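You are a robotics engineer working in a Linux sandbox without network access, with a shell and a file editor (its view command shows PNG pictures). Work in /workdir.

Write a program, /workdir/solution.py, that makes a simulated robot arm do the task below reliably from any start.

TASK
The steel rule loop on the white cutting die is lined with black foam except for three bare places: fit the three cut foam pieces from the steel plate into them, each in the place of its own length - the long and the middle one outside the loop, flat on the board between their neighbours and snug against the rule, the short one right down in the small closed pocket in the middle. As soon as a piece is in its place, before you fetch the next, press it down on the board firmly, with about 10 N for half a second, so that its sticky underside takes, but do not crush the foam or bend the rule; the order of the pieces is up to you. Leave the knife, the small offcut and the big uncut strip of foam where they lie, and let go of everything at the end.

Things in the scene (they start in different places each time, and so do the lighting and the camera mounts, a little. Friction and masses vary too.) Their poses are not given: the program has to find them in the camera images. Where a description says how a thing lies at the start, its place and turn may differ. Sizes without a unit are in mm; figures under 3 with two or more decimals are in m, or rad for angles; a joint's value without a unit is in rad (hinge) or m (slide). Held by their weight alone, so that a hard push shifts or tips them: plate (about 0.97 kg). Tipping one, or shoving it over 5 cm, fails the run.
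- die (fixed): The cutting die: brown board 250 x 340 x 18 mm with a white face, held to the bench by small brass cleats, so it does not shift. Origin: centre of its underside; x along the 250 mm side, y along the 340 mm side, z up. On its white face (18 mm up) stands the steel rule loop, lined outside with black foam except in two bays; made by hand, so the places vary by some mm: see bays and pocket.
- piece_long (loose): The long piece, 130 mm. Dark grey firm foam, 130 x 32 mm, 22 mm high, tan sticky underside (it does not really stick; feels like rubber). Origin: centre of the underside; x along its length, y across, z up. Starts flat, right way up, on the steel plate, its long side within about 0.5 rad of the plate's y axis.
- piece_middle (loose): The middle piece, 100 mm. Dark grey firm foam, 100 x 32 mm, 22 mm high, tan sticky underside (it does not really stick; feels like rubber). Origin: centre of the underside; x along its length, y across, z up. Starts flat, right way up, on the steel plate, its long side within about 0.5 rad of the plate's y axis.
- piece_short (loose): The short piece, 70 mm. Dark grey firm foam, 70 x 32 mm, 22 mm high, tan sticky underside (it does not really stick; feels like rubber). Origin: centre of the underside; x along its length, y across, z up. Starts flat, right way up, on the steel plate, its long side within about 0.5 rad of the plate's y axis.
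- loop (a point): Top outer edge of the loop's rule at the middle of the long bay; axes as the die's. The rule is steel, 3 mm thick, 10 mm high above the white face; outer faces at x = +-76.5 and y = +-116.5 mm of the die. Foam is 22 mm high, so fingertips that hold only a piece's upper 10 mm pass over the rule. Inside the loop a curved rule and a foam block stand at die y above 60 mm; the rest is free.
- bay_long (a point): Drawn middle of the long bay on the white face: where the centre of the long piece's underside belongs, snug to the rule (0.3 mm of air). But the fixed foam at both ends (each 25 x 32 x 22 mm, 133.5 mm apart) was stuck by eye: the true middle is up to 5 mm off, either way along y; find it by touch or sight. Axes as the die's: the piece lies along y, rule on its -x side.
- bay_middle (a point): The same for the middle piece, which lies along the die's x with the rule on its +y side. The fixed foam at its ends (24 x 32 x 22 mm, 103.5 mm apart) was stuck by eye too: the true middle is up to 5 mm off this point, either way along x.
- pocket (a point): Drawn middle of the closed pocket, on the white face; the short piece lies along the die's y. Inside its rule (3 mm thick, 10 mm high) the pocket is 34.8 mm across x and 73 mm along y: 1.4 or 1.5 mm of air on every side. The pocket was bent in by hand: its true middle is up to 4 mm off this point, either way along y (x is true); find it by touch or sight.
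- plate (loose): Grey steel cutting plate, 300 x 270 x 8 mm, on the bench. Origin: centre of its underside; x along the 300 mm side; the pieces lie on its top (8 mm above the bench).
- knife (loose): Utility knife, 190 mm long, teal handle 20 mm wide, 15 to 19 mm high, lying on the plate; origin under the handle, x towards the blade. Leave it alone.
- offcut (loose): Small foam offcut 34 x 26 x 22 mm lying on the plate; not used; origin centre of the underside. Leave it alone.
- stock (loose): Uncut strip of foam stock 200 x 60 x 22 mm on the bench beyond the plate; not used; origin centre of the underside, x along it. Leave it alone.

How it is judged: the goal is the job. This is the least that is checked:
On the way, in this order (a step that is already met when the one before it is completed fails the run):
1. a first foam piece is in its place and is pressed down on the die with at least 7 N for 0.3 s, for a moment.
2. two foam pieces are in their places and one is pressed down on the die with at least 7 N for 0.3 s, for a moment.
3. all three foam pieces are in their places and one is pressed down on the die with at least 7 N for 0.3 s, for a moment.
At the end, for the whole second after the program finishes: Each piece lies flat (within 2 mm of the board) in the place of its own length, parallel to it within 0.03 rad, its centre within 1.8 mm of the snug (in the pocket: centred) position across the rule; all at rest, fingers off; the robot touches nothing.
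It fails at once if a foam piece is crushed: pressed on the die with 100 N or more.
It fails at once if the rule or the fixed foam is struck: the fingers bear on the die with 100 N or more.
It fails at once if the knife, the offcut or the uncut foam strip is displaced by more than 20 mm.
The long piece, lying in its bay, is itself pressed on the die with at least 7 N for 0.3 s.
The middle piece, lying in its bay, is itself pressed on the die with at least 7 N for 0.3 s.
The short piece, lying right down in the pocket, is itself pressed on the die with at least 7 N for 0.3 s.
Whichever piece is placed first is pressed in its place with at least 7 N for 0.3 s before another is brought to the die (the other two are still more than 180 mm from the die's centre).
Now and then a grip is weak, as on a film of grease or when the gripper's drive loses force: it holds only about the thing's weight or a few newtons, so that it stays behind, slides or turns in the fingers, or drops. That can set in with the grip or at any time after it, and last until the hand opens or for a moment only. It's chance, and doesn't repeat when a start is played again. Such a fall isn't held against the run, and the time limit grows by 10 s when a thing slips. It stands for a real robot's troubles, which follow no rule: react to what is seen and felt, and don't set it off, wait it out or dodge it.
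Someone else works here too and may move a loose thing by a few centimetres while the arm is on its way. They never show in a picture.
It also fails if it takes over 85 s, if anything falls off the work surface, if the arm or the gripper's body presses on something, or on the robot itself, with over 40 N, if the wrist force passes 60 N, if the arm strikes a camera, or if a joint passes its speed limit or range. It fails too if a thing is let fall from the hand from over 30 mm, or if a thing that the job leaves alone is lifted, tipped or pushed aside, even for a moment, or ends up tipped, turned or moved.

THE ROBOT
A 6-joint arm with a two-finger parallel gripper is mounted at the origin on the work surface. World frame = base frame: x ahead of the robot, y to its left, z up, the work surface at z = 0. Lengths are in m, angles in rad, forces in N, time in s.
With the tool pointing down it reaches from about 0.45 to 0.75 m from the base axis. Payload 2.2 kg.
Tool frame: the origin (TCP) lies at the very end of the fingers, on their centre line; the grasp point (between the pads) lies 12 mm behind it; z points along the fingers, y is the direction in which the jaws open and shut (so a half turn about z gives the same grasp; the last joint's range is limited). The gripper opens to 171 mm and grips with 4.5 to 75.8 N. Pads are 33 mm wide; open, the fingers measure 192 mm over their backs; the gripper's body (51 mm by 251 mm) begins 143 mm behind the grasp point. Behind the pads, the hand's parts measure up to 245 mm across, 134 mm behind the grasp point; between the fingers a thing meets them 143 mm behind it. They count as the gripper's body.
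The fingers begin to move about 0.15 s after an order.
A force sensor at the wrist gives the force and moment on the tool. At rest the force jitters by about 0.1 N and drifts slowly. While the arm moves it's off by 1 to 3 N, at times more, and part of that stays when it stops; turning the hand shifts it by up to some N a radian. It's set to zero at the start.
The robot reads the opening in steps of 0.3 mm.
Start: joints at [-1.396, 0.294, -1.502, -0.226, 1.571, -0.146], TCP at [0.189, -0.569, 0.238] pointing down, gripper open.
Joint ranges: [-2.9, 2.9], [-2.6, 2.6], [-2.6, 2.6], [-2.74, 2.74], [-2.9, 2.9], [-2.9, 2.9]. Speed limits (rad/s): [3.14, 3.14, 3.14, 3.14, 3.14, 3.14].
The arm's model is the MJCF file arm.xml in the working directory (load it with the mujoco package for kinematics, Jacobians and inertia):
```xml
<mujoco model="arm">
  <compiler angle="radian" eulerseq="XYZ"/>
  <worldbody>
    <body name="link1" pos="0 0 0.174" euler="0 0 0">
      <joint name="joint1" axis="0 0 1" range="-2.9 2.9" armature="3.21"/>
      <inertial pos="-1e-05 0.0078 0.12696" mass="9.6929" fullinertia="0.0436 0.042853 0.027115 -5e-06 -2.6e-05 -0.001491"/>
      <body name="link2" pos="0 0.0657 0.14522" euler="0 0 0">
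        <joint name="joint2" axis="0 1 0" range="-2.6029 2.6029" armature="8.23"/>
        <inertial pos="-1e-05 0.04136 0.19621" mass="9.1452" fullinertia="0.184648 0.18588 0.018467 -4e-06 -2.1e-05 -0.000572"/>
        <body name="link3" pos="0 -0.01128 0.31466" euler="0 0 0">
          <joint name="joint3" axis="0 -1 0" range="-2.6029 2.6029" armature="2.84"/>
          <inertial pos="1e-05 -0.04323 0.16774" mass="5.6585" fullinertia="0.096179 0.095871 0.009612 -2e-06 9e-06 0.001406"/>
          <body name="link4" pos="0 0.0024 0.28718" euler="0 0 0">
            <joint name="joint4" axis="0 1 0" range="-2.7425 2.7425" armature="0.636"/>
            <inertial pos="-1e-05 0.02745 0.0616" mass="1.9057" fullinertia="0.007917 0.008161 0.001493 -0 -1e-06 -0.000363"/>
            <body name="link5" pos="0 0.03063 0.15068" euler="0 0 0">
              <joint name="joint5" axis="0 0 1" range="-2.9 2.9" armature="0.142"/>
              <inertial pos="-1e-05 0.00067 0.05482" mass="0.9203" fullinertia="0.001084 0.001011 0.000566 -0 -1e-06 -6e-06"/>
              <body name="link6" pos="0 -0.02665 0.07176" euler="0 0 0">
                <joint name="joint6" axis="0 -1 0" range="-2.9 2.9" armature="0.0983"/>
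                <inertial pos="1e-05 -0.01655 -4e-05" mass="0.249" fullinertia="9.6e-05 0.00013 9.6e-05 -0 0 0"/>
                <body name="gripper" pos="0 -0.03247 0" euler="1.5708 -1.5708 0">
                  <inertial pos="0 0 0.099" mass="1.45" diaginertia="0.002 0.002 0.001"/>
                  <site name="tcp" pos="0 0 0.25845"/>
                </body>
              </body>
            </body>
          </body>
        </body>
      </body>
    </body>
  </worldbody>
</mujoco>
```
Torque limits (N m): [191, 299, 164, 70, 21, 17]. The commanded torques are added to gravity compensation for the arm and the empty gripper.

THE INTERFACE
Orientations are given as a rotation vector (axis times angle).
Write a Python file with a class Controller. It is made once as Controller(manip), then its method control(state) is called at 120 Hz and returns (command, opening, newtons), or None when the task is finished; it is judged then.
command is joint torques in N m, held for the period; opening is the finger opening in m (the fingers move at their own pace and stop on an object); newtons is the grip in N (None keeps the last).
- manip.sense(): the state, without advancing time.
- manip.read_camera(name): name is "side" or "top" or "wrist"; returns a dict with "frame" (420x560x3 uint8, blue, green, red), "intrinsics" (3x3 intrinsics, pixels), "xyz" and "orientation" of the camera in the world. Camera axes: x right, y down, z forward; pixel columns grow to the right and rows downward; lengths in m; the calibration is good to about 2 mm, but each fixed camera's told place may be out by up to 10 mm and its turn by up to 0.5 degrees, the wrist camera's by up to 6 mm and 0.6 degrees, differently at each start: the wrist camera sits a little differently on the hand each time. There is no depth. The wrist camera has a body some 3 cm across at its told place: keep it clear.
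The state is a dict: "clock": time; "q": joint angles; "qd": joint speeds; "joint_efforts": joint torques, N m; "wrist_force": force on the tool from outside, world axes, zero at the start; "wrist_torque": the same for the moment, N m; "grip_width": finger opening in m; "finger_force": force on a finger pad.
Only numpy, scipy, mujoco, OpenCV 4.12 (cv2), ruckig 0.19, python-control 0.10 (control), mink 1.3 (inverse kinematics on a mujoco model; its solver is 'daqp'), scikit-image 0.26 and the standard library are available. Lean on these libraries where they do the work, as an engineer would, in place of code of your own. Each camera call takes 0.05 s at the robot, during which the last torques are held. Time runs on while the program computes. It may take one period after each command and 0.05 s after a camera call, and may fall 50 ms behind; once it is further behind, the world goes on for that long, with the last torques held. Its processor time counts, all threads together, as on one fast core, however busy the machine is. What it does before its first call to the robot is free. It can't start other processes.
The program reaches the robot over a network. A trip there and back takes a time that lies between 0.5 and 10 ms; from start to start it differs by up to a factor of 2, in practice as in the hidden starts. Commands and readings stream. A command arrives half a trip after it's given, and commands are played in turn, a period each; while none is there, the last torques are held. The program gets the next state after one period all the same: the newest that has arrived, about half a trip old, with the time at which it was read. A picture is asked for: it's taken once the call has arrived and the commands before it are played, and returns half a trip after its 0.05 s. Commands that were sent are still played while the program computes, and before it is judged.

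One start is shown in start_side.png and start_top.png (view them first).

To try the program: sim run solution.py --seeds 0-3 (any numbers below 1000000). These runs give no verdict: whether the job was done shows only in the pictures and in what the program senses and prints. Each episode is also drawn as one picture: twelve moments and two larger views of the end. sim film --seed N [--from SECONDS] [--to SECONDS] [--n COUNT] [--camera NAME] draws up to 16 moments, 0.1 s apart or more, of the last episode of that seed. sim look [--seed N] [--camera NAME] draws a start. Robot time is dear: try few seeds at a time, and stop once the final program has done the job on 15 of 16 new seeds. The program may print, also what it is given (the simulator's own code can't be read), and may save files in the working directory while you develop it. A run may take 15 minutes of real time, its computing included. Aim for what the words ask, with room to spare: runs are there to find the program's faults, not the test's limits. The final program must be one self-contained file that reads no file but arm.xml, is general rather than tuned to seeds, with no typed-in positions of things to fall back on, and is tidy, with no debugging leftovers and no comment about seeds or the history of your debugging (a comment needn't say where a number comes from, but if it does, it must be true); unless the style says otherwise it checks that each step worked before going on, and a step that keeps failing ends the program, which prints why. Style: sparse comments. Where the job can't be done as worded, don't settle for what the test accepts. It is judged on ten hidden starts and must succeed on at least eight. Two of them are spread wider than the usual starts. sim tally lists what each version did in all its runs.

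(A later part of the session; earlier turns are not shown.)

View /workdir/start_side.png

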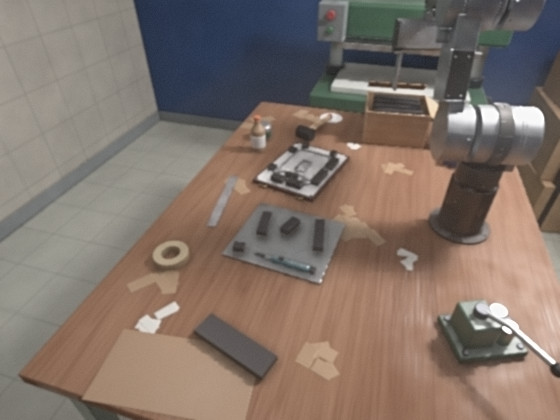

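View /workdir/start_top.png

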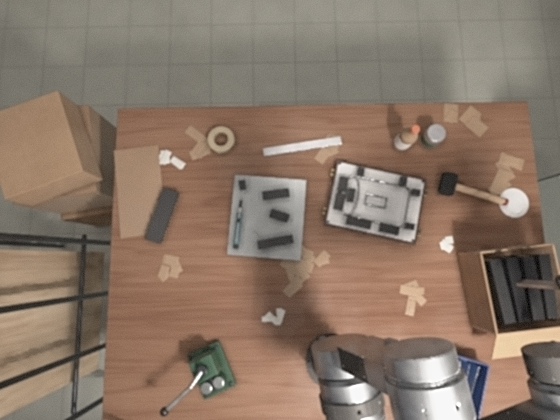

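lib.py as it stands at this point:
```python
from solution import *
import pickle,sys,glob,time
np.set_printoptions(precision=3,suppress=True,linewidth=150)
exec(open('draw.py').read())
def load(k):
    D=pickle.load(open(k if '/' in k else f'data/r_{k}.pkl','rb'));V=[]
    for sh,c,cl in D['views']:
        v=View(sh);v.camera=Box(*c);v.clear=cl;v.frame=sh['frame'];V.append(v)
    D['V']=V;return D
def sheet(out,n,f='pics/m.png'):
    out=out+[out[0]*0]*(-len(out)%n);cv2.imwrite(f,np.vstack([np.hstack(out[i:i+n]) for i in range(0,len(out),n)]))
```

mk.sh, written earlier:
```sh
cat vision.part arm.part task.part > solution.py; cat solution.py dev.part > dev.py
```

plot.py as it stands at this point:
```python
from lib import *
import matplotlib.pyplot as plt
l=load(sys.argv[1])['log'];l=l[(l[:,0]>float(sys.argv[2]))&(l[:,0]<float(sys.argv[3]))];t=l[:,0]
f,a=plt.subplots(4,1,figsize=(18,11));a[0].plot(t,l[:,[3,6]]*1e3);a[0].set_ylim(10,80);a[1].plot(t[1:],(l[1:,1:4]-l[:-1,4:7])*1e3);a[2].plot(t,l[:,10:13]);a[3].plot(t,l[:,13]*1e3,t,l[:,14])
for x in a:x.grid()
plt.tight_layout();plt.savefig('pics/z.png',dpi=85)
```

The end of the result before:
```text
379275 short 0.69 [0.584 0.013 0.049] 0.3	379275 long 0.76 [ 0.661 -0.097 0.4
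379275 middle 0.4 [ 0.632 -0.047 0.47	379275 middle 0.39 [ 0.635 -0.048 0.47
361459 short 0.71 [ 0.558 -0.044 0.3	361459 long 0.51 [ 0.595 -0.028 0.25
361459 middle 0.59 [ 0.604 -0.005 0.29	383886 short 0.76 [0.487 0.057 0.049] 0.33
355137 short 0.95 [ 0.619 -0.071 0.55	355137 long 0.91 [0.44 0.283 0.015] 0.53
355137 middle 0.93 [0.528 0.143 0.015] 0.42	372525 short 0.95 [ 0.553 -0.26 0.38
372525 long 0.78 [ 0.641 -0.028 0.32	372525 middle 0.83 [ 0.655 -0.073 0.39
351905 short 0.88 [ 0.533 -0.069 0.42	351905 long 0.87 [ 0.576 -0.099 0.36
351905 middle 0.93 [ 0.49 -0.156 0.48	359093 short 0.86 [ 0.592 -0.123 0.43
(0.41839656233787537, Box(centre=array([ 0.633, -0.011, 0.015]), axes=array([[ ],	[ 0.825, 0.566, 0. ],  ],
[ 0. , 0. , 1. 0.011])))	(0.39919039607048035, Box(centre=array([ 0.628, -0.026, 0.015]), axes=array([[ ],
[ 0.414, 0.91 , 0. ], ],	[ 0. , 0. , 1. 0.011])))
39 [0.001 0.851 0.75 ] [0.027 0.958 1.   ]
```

```bash
cd /workdir; sim run solution.py --seeds 200-207 > v2.txt; grep -v "printed\|drawn" v2.txt | sed 's/(forces smoothed.*limit)//'
```

```text
seed 200: ran (52.19 s, 0.26 s of it while the program computed)
  peaks : {'wrist_N': 12.6, 'joint_speed': 0.67}
      6.3 s  die fitted to 0.13 mm; places off their drawing by 0.8, -0.6, -0.7 mm
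     14.1 s  short piece: caught on the edge of its place
     15.5 s  short piece: caught on the edge of its place
     21.8 s  short piece pressed with 11.0 N, top +0.1 mm
     35.5 s  long piece pressed with 11.2 N, top +0.1 mm
     49.9 s  middle piece pressed with 11.5 N, top +0.0 mm
     50.9 s  short piece lies +0.6 mm across and +1 mrad off its place
     50.9 s  long piece lies +0.4 mm across and +0 mrad off its place
     50.9 s  middle piece lies +0.5 mm across and -1 mrad off its place
     50.9 s  done: all three pieces are in place and pressed
seed 201: ran (48.73 s, 0.12 s of it while the program computed)
  peaks : {'wrist_N': 15.77, 'joint_speed': 0.66}
      6.2 s  die fitted to 0.14 mm; places off their drawing by 0.4, -0.9, 0.8 mm
     18.4 s  short piece pressed with 11.2 N, top +0.0 mm
     32.4 s  long piece pressed with 11.2 N, top +0.1 mm
     46.5 s  middle piece pressed with 11.2 N, top +0.1 mm
     47.4 s  short piece lies +1.4 mm across and -3 mrad off its place
     47.4 s  long piece lies +0.4 mm across and +0 mrad off its place
     47.4 s  middle piece lies +0.5 mm across and -1 mrad off its place
     47.4 s  done: all three pieces are in place and pressed
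seed 202: ran (51.3 s, 0.35 s of it while the program computed)
  peaks : {'wrist_N': 12.47, 'joint_speed': 0.65}
      6.1 s  die fitted to 0.11 mm; places off their drawing by 2.4, -1.4, 3.4 mm
     19.6 s  short piece pressed with 11.1 N, top +0.0 mm
     34.0 s  long piece pressed with 11.2 N, top +0.1 mm
     49.0 s  middle piece pressed with 11.4 N, top +0.1 mm
     50.0 s  short piece lies +0.5 mm across and +2 mrad off its place
     50.0 s  long piece lies +0.4 mm across and -0 mrad off its place
     50.0 s  middle piece lies +0.2 mm across and +0 mrad off its place
     50.0 s  done: all three pieces are in place and pressed
seed 203: ran (50.25 s, 0.18 s of it while the program computed)
  peaks : {'wrist_N': 12.81, 'joint_speed': 0.68}
      6.5 s  die fitted to 0.11 mm; places off their drawing by -2.8, 2.5, -0.3 mm
     19.2 s  short piece pressed with 11.1 N, top +0.0 mm
     33.3 s  long piece pressed with 11.2 N, top +0.1 mm
     48.0 s  middle piece pressed with 11.2 N, top +0.0 mm
     49.0 s  short piece lies +0.4 mm across and +4 mrad off its place
     49.0 s  long piece lies +0.2 mm across and +1 mrad off its place
     49.0 s  middle piece lies +0.6 mm across and -0 mrad off its place
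     49.0 s  done: all three pieces are in place and pressed
seed 204: ran (51.49 s, 0.15 s of it while the program computed)
  peaks : {'wrist_N': 12.58, 'joint_speed': 0.67}
      6.1 s  die fitted to 0.12 mm; places off their drawing by -3.7, -3.7, -1.5 mm
     19.3 s  short piece pressed with 10.6 N, top +0.0 mm
     34.0 s  long piece pressed with 11.6 N, top +0.1 mm
     49.3 s  middle piece pressed with 10.2 N, top +0.0 mm
     50.2 s  short piece lies +0.5 mm across and -2 mrad off its place
     50.2 s  long piece lies +0.5 mm across and +0 mrad off its place
     50.2 s  middle piece lies +0.2 mm across and -1 mrad off its place
     50.2 s  done: all three pieces are in place and pressed
seed 205: ran (50.01 s, 0.22 s of it while the program computed)
  peaks : {'wrist_N': 12.64, 'joint_speed': 0.67}
      6.3 s  die fitted to 0.13 mm; places off their drawing by 0.7, -4.4, -3.5 mm
     19.1 s  short piece pressed with 10.7 N, top +0.1 mm
     33.5 s  long piece pressed with 11.3 N, top +0.1 mm
     47.8 s  middle piece pressed with 11.3 N, top +0.0 mm
     48.7 s  short piece lies +0.1 mm across and -6 mrad off its place
     48.7 s  long piece lies +0.6 mm across and +1 mrad off its place
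     48.7 s  middle piece lies +0.4 mm across and -0 mrad off its place
     48.7 s  done: all three pieces are in place and pressed
seed 206: ran (49.87 s, 0.23 s of it while the program computed)
  peaks : {'wrist_N': 12.39, 'joint_speed': 0.68}
      6.5 s  die fitted to 0.14 mm; places off their drawing by 3.5, -4.5, 3.6 mm
     19.1 s  short piece pressed with 11.3 N, top +0.0 mm
     33.2 s  long piece pressed with 11.1 N, top +0.1 mm
     47.6 s  middle piece pressed with 11.2 N, top +0.0 mm
     48.6 s  short piece lies +0.4 mm across and +3 mrad off its place
     48.6 s  long piece lies +0.4 mm across and -0 mrad off its place
     48.6 s  middle piece lies +0.5 mm across and -1 mrad off its place
     48.6 s  done: all three pieces are in place and pressed
seed 207: ran (50.22 s, 0.1 s of it while the program computed)
  peaks : {'wrist_N': 12.54, 'joint_speed': 0.69}
      6.4 s  die fitted to 0.13 mm; places off their drawing by 1.0, -1.2, -1.9 mm
     19.7 s  short piece pressed with 9.9 N, top +0.0 mm
     33.8 s  long piece pressed with 11.3 N, top +0.0 mm
     48.0 s  middle piece pressed with 11.2 N, top +0.0 mm
     48.9 s  short piece lies -0.2 mm across and +1 mrad off its place
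     48.9 s  long piece lies +0.5 mm across and +1 mrad off its place
     48.9 s  middle piece lies +0.5 mm across and +0 mrad off its place
     48.9 s  done: all three pieces are in place and pressed
8 run
```

```bash
cd /workdir; sim run solution.py --seeds 208-215 > v3.txt; grep -v "printed\|drawn" v3.txt | sed 's/(forces smoothed.*limit)//'; python - <<'E'
from lib import *
import re
fs=re.findall(r'/workdir\S+png',open('v2.txt').read()+open('v3.txt').read());ims=[cv2.imread(f) for f in fs]
sheet([i[675:1020,40:520] for i in ims],4);sheet([cv2.resize(i[790:1010,130:440],None,fx=1.5,fy=1.5) for i in ims],4,'pics/z.png')
E
```

View /workdir/pics/m.png

View /workdir/pics/z.png

```text
seed 208: ran (50.07 s, 0.27 s of it while the program computed)
  peaks : {'wrist_N': 12.28, 'joint_speed': 0.68}
      6.5 s  die fitted to 0.13 mm; places off their drawing by 3.5, 1.9, 4.4 mm
     19.2 s  short piece pressed with 10.9 N, top +0.0 mm
     33.2 s  long piece pressed with 11.0 N, top +0.1 mm
     47.9 s  middle piece pressed with 11.2 N, top +0.0 mm
     48.8 s  short piece lies +0.4 mm across and -2 mrad off its place
     48.8 s  long piece lies +0.1 mm across and -0 mrad off its place
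     48.8 s  middle piece lies +0.6 mm across and +1 mrad off its place
     48.8 s  done: all three pieces are in place and pressed
seed 209: ran (49.75 s, 0.25 s of it while the program computed)
  peaks : {'wrist_N': 12.33, 'joint_speed': 0.66}
      6.4 s  die fitted to 0.12 mm; places off their drawing by 3.5, 1.3, 2.8 mm
     18.9 s  short piece pressed with 11.1 N, top +0.1 mm
     32.8 s  long piece pressed with 11.3 N, top +0.1 mm
     47.5 s  middle piece pressed with 11.1 N, top +0.0 mm
     48.5 s  short piece lies +0.8 mm across and -0 mrad off its place
     48.5 s  long piece lies +0.4 mm across and -1 mrad off its place
     48.5 s  middle piece lies +0.0 mm across and +1 mrad off its place
     48.5 s  done: all three pieces are in place and pressed
seed 210: ran (51.57 s, 0.26 s of it while the program computed)
  peaks : {'wrist_N': 12.39, 'joint_speed': 0.66}
      6.0 s  die fitted to 0.13 mm; places off their drawing by 3.8, -0.4, 0.0 mm
     20.1 s  short piece pressed with 11.2 N, top +0.0 mm
     34.8 s  long piece pressed with 11.2 N, top +0.1 mm
     49.3 s  middle piece pressed with 11.1 N, top +0.1 mm
     50.3 s  short piece lies +1.1 mm across and +2 mrad off its place
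     50.3 s  long piece lies +0.4 mm across and +0 mrad off its place
     50.3 s  middle piece lies +0.5 mm across and -1 mrad off its place
     50.3 s  done: all three pieces are in place and pressed
seed 211: ran (49.89 s, 0.24 s of it while the program computed)
  peaks : {'wrist_N': 12.35, 'joint_speed': 0.67}
      6.2 s  die fitted to 0.12 mm; places off their drawing by -2.5, 3.3, 0.9 mm
     19.1 s  short piece pressed with 10.8 N, top +0.0 mm
     33.0 s  long piece pressed with 11.0 N, top +0.0 mm
     47.6 s  middle piece pressed with 11.1 N, top +0.0 mm
     48.6 s  short piece lies +0.4 mm across and +14 mrad off its place
     48.6 s  long piece lies +0.3 mm across and +0 mrad off its place
     48.6 s  middle piece lies +0.4 mm across and +1 mrad off its place
     48.6 s  done: all three pieces are in place and pressed
seed 212: ran (50.46 s, 0.12 s of it while the program computed)
  peaks : {'wrist_N': 12.25, 'joint_speed': 0.64}
      5.9 s  die fitted to 0.11 mm; places off their drawing by 4.1, -4.0, 1.2 mm
     19.2 s  short piece pressed with 11.2 N, top +0.0 mm
     33.7 s  long piece pressed with 11.1 N, top +0.1 mm
     48.1 s  middle piece pressed with 11.2 N, top +0.1 mm
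     49.2 s  short piece lies +0.1 mm across and +22 mrad off its place
     49.2 s  long piece lies +0.5 mm across and +1 mrad off its place
     49.2 s  middle piece lies +0.4 mm across and +1 mrad off its place
     49.2 s  done: all three pieces are in place and pressed
seed 213: ran (49.11 s, 0.24 s of it while the program computed)
  peaks : {'wrist_N': 12.61, 'joint_speed': 0.67}
      6.4 s  die fitted to 0.13 mm; places off their drawing by 2.2, 2.1, -3.8 mm
     18.9 s  short piece pressed with 10.9 N, top +0.1 mm
     32.6 s  long piece pressed with 11.4 N, top +0.1 mm
     46.9 s  middle piece pressed with 11.4 N, top +0.1 mm
     47.8 s  short piece lies +0.9 mm across and +13 mrad off its place
     47.8 s  long piece lies +0.4 mm across and -0 mrad off its place
     47.8 s  middle piece lies +0.4 mm across and -1 mrad off its place
     47.8 s  done: all three pieces are in place and pressed
seed 214: ran (49.98 s, 0.24 s of it while the program computed)
  peaks : {'wrist_N': 13.2, 'joint_speed': 0.63}
      5.9 s  die fitted to 0.12 mm; places off their drawing by -2.5, 2.2, -4.2 mm
     18.9 s  short piece pressed with 11.2 N, top +0.0 mm
     33.1 s  long piece pressed with 10.5 N, top +0.1 mm
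     47.6 s  middle piece pressed with 11.2 N, top +0.1 mm
     48.7 s  short piece lies +1.0 mm across and +4 mrad off its place
     48.7 s  long piece lies +0.4 mm across and -1 mrad off its place
     48.7 s  middle piece lies +0.6 mm across and +2 mrad off its place
     48.7 s  done: all three pieces are in place and pressed
seed 215: ran (51.03 s, 0.17 s of it while the program computed)
  peaks : {'wrist_N': 12.77, 'joint_speed': 0.63}
      5.8 s  die fitted to 0.13 mm; places off their drawing by -1.9, -5.0, 0.6 mm
     19.2 s  short piece pressed with 11.3 N, top +0.0 mm
     34.1 s  long piece pressed with 11.5 N, top +0.1 mm
     48.7 s  middle piece pressed with 11.4 N, top +0.1 mm
     49.7 s  short piece lies +0.7 mm across and +2 mrad off its place
     49.7 s  long piece lies +0.6 mm across and +2 mrad off its place
     49.7 s  middle piece lies +0.5 mm across and +0 mrad off its place
     49.7 s  done: all three pieces are in place and pressed
8 run
```

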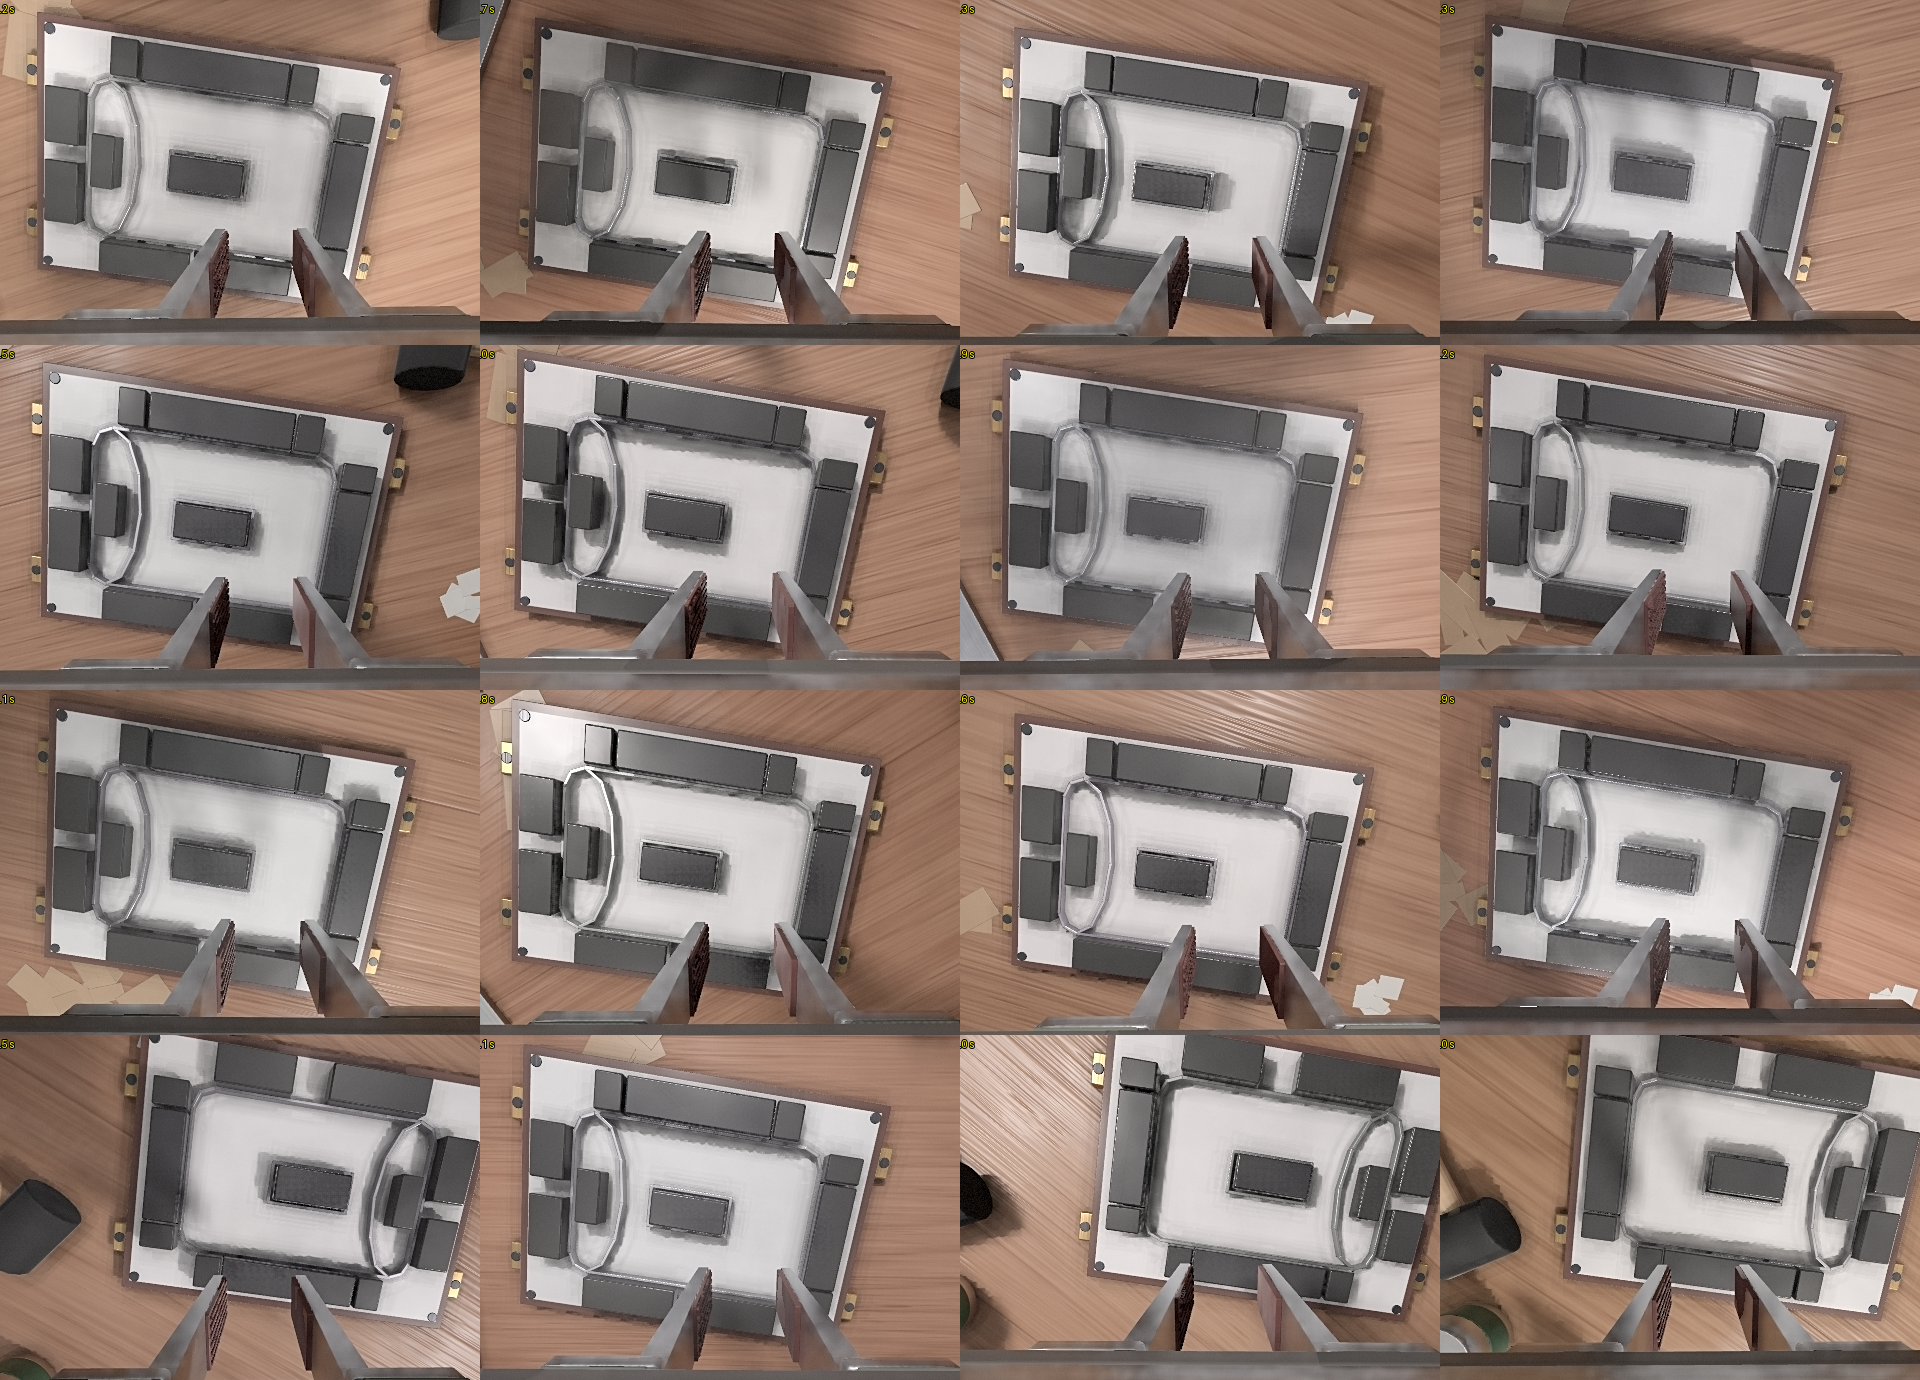

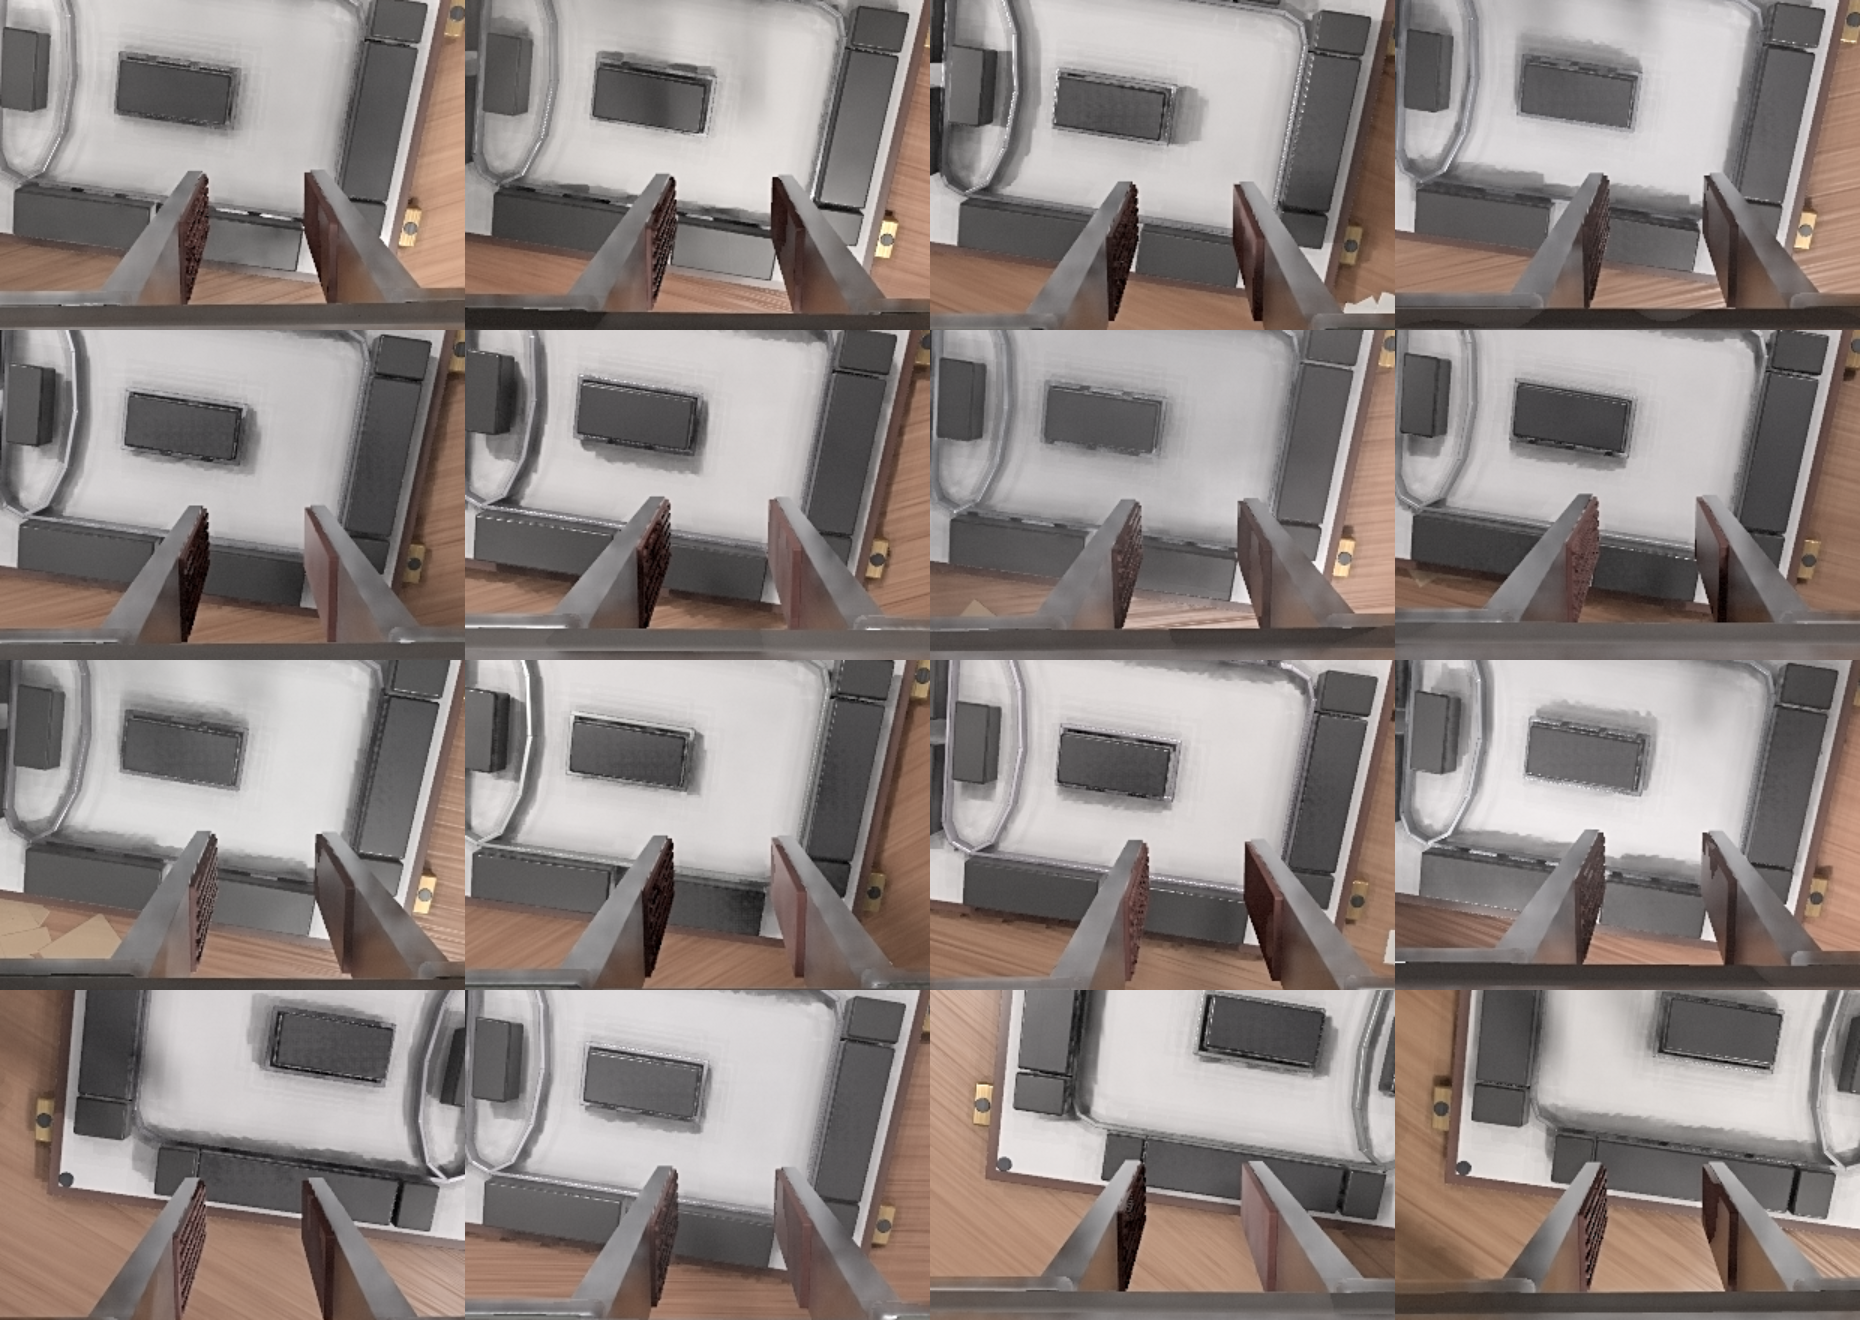

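```bash
cd /workdir; python - <<'E'
from lib import *
import re
fs=re.findall(r'/workdir\S+png',open('v2.txt').read()+open('v3.txt').read());o=[]
for f in fs:
    i=cv2.imread(f,0);a,b=i[0:225,0:300],i[450:675,900:1200];o.append(cv2.resize(np.dstack([a,a,b])[80:220,60:220],None,fx=2.6,fy=2.6))
sheet(o,4)
E
sim tally | cut -c1-200; mkdir -p dev; mv *.part *.txt mk.sh data dev/; for f in *.py; do [ $f != solution.py ] && mv $f dev/; done; rm -rf __pycache__; ls; grep -n "#\|open(\|seed" solution.py
```

View /workdir/pics/m.png

```text
versions 1-1: 2 runs
version 2, probe1.py: 1 runs, on seeds 1; peak wrist force 3 N, highest fall 0 mm, largest shift of a thing to be left alone 0 mm
version 3, dev.py: 1 runs, on seeds 1; peak wrist force 12 N, highest fall 0 mm, largest shift of a thing to be left alone 0 mm
version 4, dev.py: 1 runs, on seeds 2; peak wrist force 11 N, highest fall 0 mm, largest shift of a thing to be left alone 0 mm
version 5, dev.py: 3 runs, on seeds 3-5; peak wrist force 14 N, highest fall 0 mm, largest shift of a thing to be left alone 0 mm
version 6, dev.py: 4 runs, on seeds 4-7; peak wrist force 15 N, highest fall 0 mm, largest shift of a thing to be left alone 0 mm
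version 7, drop.py: 4 runs, on seeds 8-11; peak wrist force 13 N, highest fall 32 mm, largest shift of a thing to be left alone 0 mm
version 8, drop.py: 4 runs, on seeds 12-15; peak wrist force 64 N, highest fall 16 mm, largest shift of a thing to be left alone 0 mm
version 9, drop.py: 4 runs, on seeds 12-15; peak wrist force 13 N, highest fall 6 mm, largest shift of a thing to be left alone 0 mm
version 10, lean.py: 1 runs, on seeds 6; peak wrist force 12 N, highest fall 0 mm, largest shift of a thing to be left alone 0 mm
version 11, solution.py: 6 runs, on seeds 100-105; peak wrist force 22 N, highest fall 1 mm, largest shift of a thing to be left alone 0 mm
version 12, chk.py: 1 runs, on seeds 104; peak wrist force 12 N, highest fall 0 mm, largest shift of a thing to be left alone 0 mm
version 13, solution.py as it stands: 16 runs, on seeds 200-215; peak wrist force 16 N, highest fall 0 mm, largest shift of a thing to be left alone 0 mm
arm.xml
dev
pics
solution.py
start_side.png
start_top.png
15:BEVEL = np.array([0.0002, 0.0002, 0.0015])  # rounded foam edges show this far inside the true corner
20:# Fixed foam apart from the bays' end blocks: x0, x1, y0, y1 in mm on the die.
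22:# The loop, the curved rule and the pocket, likewise.
29:WRIST_REACH = 0.405, 0.8  # beyond these radii the hand has to lean
32:SKEW = 0.15  # edges that slant across the pixel grid are measured more finely
35:# How far a fitted piece may stray from a guess: shifts in m, then turns in rad.
39:          (0.01, -0.06, 0.075, np.pi / 2)]  # tool x, y, z, yaw over the die
102:    drawn: tuple  # x, y, yaw of its place on the die; a bay's rule is on the place's +y side
104:    block: float  # length of the fixed foam at a bay's ends; 0 for the pocket
107:    astray: bool = False  # may no longer lie flat on the plate
108:    proud: bool = False  # felt not to be down in its place
262:        # An end block's outer edge stands out against the board only when seen from within the bay.
401:        self.push = None  # extra downward force while in contact, when the integrator rests
428:        # The joints are springy, so the stiff loop acts on the integrated motor speed, not on the link's angle.
864:            if abs(newtons - PRESS_N - 0.5) > 1.2:  # a dead band, or joint friction makes the force hunt
```

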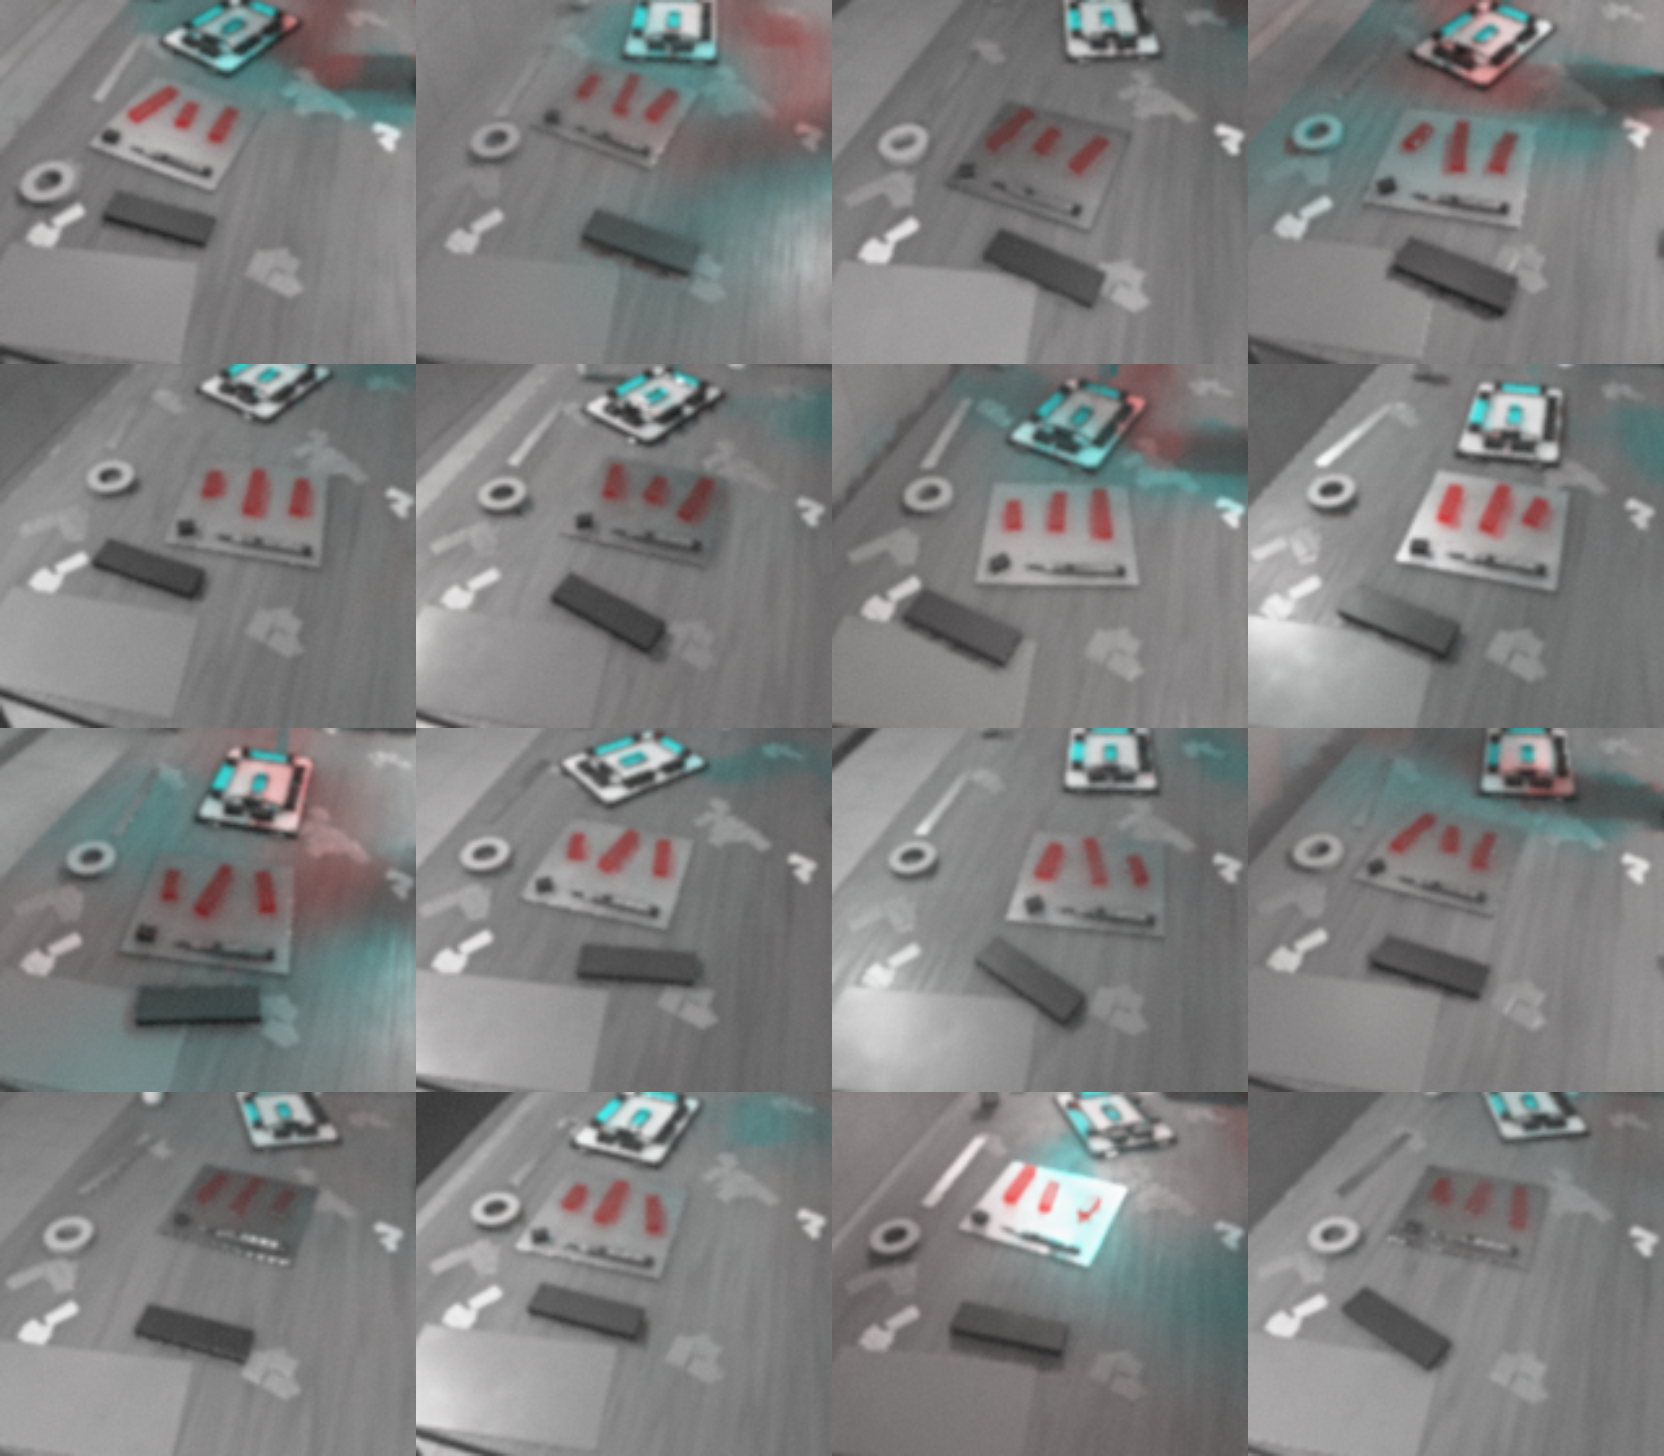

